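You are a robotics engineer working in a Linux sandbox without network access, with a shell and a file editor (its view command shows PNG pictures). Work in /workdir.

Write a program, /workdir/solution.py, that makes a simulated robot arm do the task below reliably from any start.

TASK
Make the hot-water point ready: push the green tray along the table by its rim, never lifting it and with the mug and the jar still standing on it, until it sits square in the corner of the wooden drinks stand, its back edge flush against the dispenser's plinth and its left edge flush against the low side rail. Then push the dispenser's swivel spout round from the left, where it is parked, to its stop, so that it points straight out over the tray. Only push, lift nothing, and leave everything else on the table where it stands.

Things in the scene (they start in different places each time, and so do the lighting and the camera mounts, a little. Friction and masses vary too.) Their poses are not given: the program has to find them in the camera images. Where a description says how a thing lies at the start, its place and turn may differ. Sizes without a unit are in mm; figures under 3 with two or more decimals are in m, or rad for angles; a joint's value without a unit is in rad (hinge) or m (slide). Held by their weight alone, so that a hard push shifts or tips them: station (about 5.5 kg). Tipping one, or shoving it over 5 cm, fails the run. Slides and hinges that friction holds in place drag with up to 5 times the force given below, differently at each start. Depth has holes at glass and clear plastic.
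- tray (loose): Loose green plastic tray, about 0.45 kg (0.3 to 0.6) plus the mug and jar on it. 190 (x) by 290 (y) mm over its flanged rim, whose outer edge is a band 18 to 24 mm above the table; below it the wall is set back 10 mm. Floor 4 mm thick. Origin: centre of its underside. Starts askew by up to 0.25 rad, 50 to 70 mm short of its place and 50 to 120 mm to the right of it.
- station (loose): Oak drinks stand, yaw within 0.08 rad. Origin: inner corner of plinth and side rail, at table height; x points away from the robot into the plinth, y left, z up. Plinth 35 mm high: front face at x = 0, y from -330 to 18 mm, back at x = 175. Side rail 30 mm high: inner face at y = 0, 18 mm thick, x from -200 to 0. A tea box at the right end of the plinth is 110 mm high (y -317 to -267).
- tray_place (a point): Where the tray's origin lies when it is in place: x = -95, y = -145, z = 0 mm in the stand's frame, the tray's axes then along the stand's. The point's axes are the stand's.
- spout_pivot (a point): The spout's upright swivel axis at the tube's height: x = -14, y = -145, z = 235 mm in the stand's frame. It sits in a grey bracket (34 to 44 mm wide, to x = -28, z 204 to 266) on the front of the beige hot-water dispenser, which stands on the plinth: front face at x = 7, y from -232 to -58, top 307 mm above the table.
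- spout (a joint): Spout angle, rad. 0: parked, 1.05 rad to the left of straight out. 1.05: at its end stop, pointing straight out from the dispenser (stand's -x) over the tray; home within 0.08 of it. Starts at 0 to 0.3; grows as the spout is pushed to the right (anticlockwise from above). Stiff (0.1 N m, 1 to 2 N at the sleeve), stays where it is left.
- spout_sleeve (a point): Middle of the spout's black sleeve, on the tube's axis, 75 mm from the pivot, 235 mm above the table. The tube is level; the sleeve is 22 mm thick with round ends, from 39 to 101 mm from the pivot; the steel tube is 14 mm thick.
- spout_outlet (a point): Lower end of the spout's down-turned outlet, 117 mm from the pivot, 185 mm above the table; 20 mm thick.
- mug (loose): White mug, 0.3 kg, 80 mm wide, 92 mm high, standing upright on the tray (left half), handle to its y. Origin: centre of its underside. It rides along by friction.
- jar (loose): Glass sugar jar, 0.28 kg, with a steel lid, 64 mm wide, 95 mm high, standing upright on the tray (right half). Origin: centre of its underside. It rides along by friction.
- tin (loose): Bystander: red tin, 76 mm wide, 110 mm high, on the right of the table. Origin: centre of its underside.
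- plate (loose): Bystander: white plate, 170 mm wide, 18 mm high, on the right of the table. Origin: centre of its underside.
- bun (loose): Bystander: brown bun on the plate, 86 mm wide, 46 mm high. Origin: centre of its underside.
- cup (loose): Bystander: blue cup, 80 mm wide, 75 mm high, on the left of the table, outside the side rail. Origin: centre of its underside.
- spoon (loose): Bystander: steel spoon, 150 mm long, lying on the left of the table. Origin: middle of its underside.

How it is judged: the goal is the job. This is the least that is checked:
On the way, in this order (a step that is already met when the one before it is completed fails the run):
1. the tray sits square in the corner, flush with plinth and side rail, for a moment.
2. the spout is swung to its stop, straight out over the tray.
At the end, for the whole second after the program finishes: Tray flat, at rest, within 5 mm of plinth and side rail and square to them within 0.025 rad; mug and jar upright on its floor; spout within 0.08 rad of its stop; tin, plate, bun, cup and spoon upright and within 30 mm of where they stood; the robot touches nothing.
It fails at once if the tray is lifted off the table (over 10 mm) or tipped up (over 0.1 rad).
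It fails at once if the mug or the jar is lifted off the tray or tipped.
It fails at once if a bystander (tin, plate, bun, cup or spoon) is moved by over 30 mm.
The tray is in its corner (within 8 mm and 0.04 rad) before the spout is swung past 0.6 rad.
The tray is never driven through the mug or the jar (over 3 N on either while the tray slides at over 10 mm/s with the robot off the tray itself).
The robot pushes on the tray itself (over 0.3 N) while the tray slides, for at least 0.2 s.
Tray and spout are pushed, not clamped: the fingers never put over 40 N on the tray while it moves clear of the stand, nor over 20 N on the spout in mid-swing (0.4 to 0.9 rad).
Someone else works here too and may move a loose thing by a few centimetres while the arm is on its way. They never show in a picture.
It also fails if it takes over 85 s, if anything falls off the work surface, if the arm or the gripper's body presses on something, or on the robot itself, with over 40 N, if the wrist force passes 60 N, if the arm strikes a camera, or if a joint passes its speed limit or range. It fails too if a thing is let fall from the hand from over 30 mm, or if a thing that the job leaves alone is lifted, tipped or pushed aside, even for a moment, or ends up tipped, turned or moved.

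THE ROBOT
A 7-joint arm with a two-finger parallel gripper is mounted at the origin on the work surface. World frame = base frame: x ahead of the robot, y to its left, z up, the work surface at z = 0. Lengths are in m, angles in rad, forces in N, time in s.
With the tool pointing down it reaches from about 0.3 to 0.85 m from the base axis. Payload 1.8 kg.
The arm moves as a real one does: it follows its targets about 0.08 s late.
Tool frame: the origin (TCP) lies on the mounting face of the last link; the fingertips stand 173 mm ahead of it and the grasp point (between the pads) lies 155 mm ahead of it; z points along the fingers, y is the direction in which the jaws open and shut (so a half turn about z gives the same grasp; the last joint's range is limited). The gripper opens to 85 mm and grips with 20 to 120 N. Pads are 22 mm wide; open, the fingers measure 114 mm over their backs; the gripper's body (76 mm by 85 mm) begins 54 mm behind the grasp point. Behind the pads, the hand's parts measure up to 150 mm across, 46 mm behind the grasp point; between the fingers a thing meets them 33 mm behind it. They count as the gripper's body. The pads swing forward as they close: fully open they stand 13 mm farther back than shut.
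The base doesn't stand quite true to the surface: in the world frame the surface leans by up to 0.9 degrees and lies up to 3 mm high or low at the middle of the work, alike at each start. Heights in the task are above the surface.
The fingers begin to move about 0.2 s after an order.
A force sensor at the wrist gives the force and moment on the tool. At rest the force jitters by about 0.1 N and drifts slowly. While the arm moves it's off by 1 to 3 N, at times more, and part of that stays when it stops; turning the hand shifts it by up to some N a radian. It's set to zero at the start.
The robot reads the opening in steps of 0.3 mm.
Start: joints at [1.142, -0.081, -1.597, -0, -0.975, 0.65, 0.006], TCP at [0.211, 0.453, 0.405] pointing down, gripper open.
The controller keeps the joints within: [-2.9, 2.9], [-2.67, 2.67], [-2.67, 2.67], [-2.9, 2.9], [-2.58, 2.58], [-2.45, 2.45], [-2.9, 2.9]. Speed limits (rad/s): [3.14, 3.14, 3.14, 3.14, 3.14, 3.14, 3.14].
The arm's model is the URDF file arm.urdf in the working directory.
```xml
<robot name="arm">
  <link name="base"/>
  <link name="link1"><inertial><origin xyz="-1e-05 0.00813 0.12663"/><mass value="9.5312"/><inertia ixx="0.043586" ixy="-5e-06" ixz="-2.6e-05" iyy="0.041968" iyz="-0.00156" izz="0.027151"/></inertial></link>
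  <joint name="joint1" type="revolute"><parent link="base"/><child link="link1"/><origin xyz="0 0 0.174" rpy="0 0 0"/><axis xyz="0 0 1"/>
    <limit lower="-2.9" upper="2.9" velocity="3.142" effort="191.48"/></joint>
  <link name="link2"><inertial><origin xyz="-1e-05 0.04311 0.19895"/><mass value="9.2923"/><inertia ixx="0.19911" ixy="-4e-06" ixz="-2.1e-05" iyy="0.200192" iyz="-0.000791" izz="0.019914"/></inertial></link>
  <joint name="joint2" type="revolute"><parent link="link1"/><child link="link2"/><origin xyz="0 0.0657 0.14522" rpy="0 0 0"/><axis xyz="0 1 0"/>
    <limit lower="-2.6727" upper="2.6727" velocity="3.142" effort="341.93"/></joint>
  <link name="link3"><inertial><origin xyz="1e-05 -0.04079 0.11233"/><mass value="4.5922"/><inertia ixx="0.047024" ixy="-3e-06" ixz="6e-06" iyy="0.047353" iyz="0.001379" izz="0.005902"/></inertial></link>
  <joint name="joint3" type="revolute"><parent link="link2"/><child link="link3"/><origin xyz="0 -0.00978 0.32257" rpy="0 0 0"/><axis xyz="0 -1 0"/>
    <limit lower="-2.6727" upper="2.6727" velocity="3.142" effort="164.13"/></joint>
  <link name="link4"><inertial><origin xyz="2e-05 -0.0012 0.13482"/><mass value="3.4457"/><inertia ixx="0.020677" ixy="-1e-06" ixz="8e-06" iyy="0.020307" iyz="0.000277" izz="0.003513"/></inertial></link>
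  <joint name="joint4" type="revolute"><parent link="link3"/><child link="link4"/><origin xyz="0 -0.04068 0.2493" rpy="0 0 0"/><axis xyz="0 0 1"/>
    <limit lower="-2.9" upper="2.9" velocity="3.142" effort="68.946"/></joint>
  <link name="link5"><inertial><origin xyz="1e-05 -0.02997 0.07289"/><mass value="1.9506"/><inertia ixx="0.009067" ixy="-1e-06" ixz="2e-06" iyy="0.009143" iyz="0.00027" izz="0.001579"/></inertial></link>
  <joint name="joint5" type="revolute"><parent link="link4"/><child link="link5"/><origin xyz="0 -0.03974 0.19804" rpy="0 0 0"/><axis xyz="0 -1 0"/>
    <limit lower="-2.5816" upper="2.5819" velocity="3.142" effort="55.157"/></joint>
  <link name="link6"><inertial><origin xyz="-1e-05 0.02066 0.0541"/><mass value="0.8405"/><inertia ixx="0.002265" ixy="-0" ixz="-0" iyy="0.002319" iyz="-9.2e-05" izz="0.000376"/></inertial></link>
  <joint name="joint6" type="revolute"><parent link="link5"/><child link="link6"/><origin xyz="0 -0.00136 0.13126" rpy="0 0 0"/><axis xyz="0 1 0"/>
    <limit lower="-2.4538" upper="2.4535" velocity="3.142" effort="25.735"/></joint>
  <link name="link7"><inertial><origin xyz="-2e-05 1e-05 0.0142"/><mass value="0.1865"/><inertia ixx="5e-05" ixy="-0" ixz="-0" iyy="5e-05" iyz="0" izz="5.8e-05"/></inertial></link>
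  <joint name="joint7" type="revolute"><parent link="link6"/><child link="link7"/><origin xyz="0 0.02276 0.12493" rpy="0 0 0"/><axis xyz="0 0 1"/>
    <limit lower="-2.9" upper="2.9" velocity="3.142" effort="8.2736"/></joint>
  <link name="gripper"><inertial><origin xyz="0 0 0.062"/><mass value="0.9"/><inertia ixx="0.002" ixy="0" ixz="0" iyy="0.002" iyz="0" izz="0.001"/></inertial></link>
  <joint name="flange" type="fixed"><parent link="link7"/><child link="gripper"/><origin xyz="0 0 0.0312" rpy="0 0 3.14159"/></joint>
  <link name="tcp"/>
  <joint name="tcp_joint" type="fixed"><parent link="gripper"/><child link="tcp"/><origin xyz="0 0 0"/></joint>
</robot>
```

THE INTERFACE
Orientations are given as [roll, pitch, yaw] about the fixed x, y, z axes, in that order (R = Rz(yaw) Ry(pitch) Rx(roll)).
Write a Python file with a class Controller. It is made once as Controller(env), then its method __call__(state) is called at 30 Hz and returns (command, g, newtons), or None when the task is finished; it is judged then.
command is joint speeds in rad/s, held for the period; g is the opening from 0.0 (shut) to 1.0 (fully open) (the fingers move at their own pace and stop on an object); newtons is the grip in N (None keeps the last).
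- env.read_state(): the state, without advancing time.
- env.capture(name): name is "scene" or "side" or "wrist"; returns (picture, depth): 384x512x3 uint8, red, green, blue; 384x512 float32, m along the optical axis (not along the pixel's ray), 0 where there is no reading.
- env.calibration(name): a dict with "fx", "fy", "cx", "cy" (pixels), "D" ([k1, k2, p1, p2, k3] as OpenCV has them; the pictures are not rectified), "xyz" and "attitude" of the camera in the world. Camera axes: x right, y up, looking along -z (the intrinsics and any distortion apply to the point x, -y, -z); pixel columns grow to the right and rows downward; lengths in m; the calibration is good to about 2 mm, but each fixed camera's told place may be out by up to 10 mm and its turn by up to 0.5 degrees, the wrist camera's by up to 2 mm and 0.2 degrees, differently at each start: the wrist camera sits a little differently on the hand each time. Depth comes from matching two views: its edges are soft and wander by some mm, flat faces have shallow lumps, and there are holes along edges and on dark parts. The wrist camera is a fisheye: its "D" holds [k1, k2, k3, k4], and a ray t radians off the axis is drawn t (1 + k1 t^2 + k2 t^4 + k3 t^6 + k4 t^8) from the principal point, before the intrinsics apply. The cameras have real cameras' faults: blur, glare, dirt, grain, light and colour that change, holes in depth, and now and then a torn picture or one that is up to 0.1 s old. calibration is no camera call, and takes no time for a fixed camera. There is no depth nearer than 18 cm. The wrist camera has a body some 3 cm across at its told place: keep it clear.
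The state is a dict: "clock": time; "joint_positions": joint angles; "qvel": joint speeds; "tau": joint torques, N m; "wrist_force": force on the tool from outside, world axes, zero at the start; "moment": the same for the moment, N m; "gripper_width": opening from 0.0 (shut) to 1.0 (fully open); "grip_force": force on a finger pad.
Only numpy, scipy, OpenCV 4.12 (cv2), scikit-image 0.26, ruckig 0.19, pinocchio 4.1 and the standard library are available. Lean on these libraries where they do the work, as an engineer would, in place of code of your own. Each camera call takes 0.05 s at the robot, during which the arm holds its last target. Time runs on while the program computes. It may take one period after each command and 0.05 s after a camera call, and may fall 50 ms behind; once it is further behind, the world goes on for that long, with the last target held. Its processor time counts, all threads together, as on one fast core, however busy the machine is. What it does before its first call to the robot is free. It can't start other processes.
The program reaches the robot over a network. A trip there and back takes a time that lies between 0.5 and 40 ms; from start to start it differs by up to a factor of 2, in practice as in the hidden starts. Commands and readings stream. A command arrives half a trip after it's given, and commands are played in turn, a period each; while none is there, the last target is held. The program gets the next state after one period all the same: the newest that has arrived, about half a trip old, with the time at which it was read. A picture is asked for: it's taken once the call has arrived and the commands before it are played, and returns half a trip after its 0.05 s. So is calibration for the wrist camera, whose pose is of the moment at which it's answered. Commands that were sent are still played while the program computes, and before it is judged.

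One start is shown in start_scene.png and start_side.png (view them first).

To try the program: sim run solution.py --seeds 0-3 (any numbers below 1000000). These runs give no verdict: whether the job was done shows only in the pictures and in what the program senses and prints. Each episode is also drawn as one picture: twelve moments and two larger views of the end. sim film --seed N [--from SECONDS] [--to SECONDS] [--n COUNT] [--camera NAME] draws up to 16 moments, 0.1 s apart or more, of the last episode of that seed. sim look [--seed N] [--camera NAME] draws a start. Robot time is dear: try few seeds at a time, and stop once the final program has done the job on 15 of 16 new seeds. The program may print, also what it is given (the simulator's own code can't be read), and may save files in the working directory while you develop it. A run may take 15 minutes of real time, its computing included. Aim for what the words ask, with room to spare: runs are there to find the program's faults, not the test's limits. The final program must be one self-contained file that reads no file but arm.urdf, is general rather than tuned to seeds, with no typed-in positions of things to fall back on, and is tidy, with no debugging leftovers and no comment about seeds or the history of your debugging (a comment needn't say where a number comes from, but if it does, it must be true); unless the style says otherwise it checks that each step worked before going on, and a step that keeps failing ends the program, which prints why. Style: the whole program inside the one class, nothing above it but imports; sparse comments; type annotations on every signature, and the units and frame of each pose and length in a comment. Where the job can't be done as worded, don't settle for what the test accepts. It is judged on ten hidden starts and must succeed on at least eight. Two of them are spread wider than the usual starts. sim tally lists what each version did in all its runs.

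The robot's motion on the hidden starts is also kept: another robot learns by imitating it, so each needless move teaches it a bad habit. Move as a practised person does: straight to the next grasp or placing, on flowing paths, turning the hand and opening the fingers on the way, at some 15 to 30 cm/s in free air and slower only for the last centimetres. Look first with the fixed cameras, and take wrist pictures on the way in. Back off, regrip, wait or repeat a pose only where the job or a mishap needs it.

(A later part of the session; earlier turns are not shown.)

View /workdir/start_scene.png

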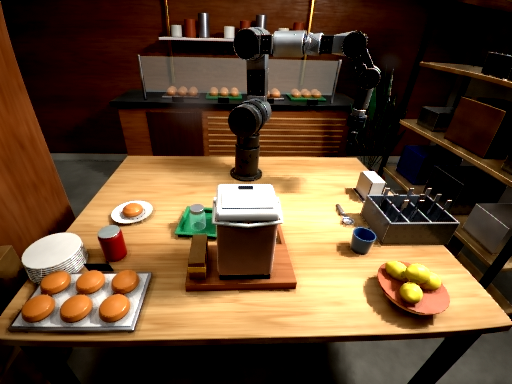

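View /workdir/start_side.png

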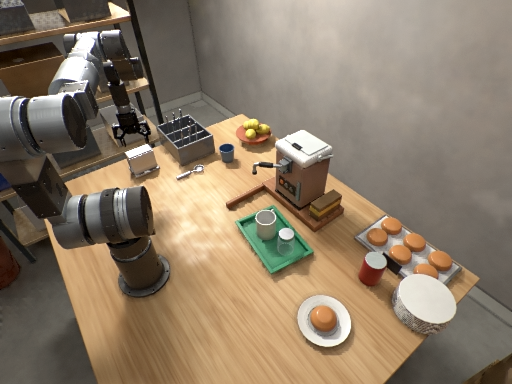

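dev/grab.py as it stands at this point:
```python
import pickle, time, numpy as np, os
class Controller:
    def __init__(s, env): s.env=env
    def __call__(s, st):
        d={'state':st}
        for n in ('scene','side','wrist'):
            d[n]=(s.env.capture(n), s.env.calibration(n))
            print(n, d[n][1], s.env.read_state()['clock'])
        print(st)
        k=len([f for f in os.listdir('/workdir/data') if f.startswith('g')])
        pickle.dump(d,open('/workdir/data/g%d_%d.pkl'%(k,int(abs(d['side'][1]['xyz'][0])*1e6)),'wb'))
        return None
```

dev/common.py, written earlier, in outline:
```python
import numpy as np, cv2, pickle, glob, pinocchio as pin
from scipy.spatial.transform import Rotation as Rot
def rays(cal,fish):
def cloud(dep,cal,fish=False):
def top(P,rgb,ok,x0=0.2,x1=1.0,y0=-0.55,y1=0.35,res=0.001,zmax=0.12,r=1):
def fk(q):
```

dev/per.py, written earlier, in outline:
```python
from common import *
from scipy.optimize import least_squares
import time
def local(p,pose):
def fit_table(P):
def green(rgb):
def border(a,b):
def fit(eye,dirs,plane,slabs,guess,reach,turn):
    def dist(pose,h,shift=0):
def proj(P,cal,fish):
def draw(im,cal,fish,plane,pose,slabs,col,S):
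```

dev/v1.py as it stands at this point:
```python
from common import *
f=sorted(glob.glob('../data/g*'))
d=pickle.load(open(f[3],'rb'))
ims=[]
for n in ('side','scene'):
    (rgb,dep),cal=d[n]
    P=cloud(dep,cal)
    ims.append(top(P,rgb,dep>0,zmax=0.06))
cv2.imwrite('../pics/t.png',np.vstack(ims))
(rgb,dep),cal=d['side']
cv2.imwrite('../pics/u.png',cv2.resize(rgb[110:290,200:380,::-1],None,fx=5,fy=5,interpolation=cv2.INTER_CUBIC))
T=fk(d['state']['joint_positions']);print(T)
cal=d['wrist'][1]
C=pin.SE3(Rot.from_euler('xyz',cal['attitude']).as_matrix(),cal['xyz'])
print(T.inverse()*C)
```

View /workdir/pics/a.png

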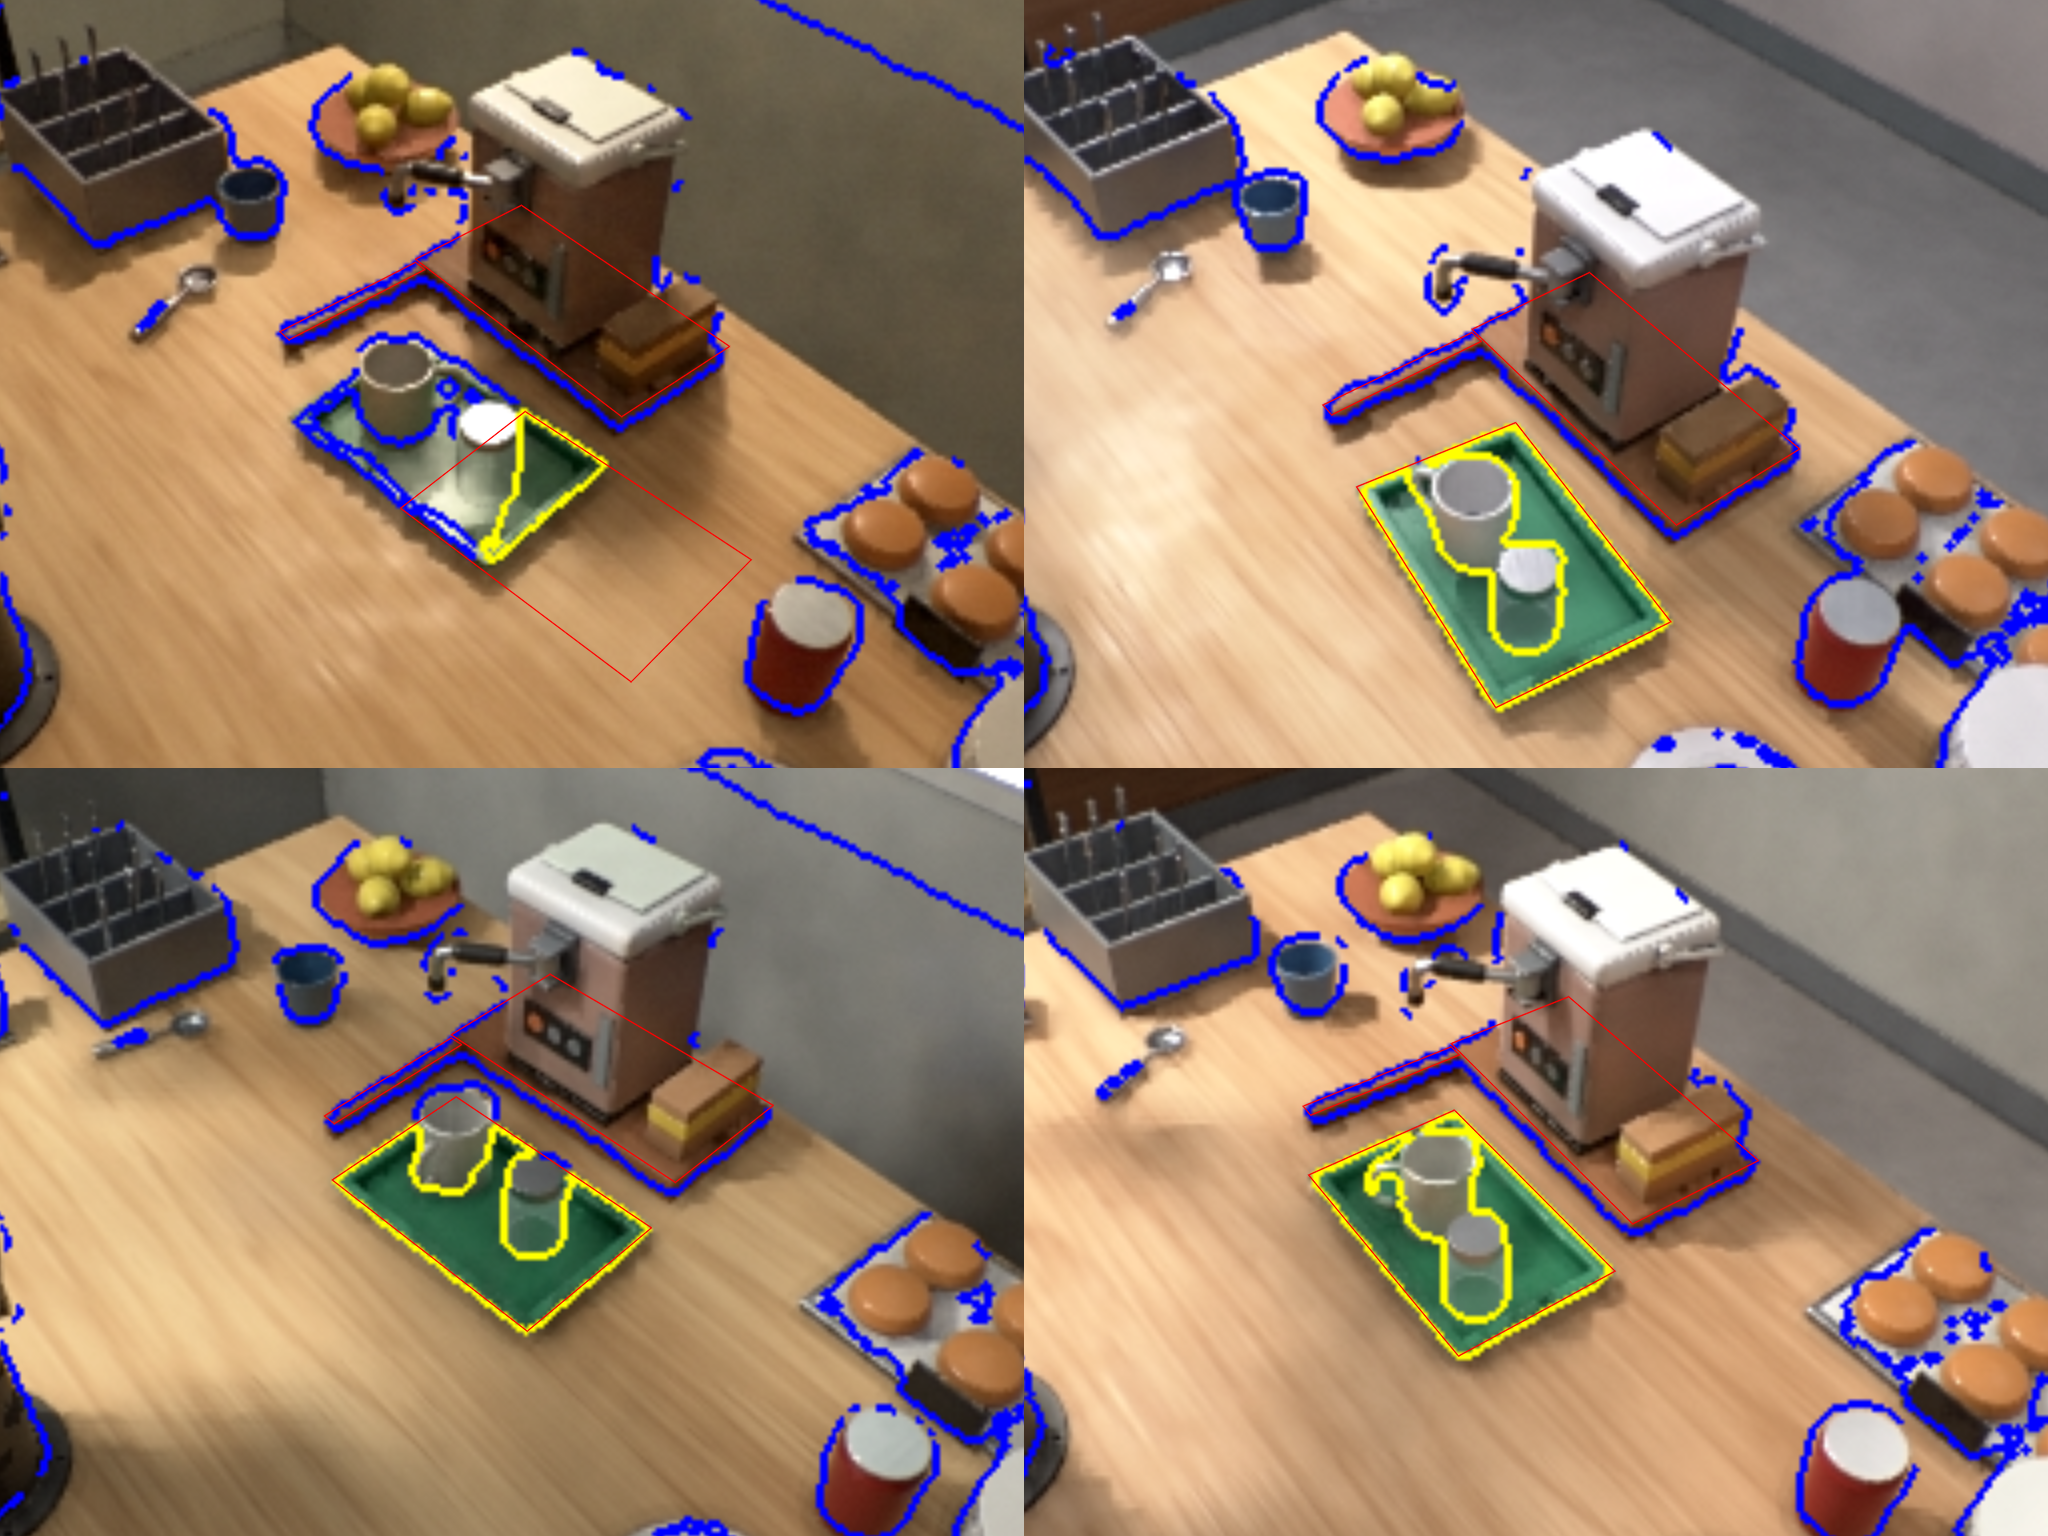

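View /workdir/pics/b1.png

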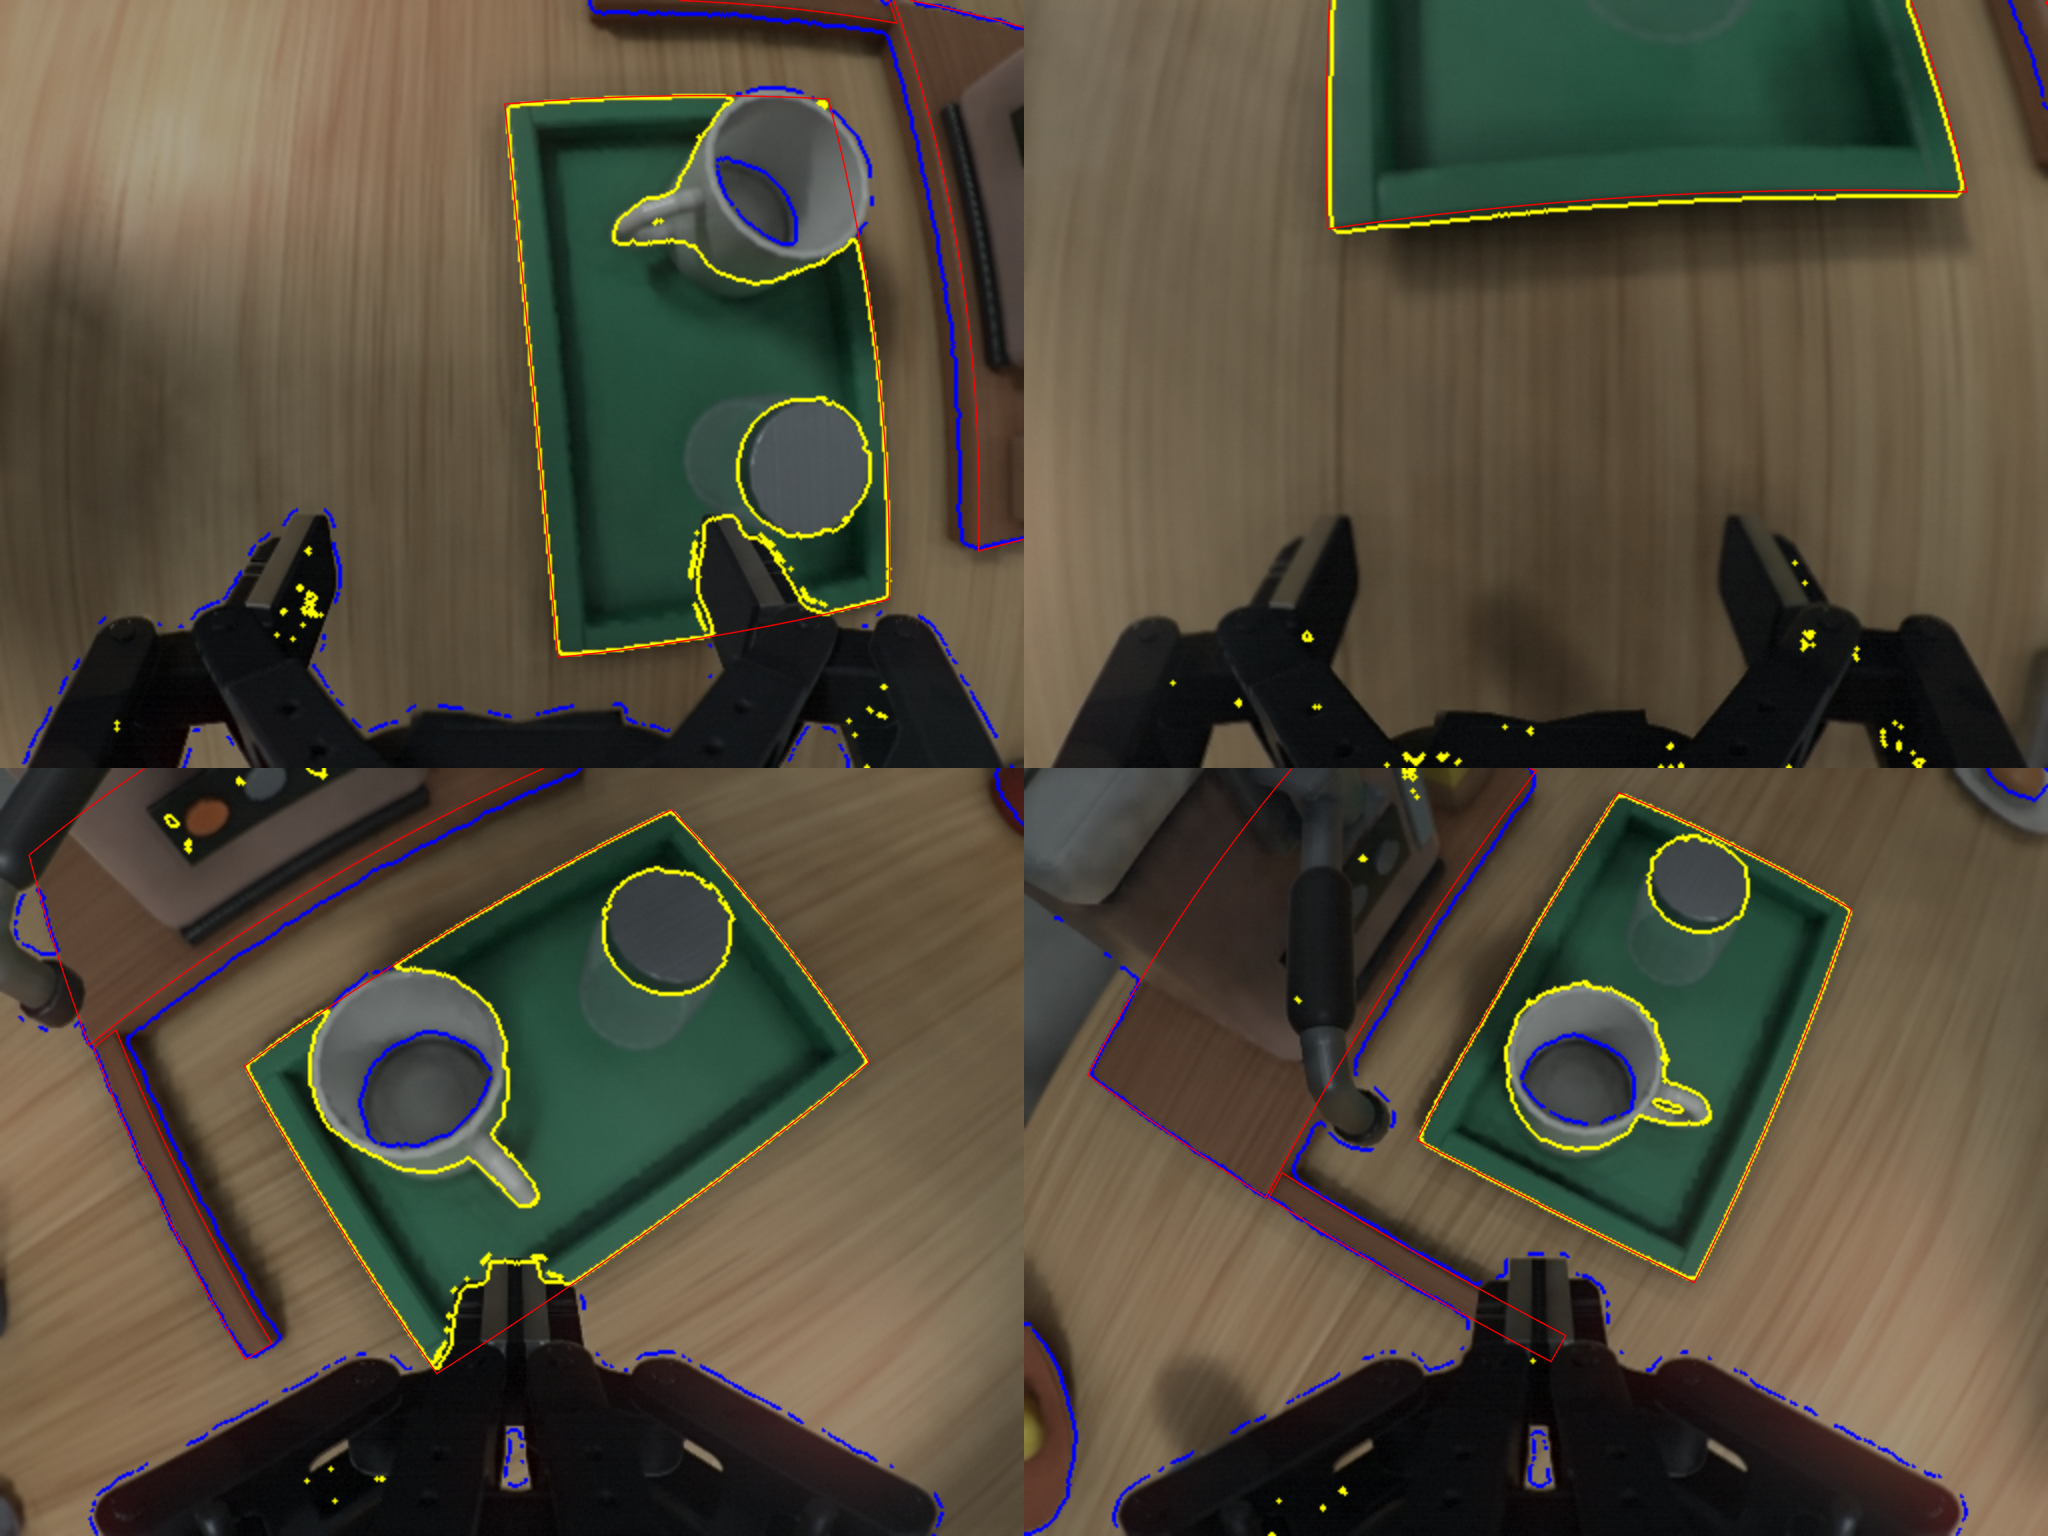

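```bash
cd /workdir; sed -i 's/print(n, d\[n\].*/pass/; s/print(st)/pass/' dev/grab.py; sim run dev/grab.py --seeds 4-15 | grep -c ran; cd dev; cat > v4.py <<'E'
from common import *
from per import fit_table
ims=[];tops=[]
for f in sorted(glob.glob('../data/g*')):
    d=pickle.load(open(f,'rb'));(rgb,dep),cal=d['side']
    P=cloud(dep,cal);pl=fit_table(P);P[...,2]-=P[...,:2]@pl[:2]+pl[2]
    t=top(P,rgb,dep>0,x0=.25,x1=.95,y0=-.7,y1=.35,res=.0025,r=1);tops.append(t[:,:t.shape[1]//2])
    f=cv2.GaussianBlur(rgb,(3,3),0).astype(np.float32);s=(f[...,1]-f[...,0])/(f[...,1]+f[...,0]+20)
    c=rgb[150:300,200:330,::-1];g=cv2.applyColorMap((np.clip(s[150:300,200:330]*2.5+.5,0,1)*255).astype(np.uint8),cv2.COLORMAP_TURBO)
    ims.append(cv2.resize(np.hstack([c,g]),None,fx=1.8,fy=1.8))
cv2.imwrite('../pics/t.png',np.vstack([np.hstack(tops[i:i+4]) for i in range(0,16,4)]))
cv2.imwrite('../pics/u.png',np.vstack([np.hstack(ims[i:i+4]) for i in range(0,16,4)]))
E
python v4.py
```

View /workdir/pics/t.png

View /workdir/pics/u.png

```text
12
```

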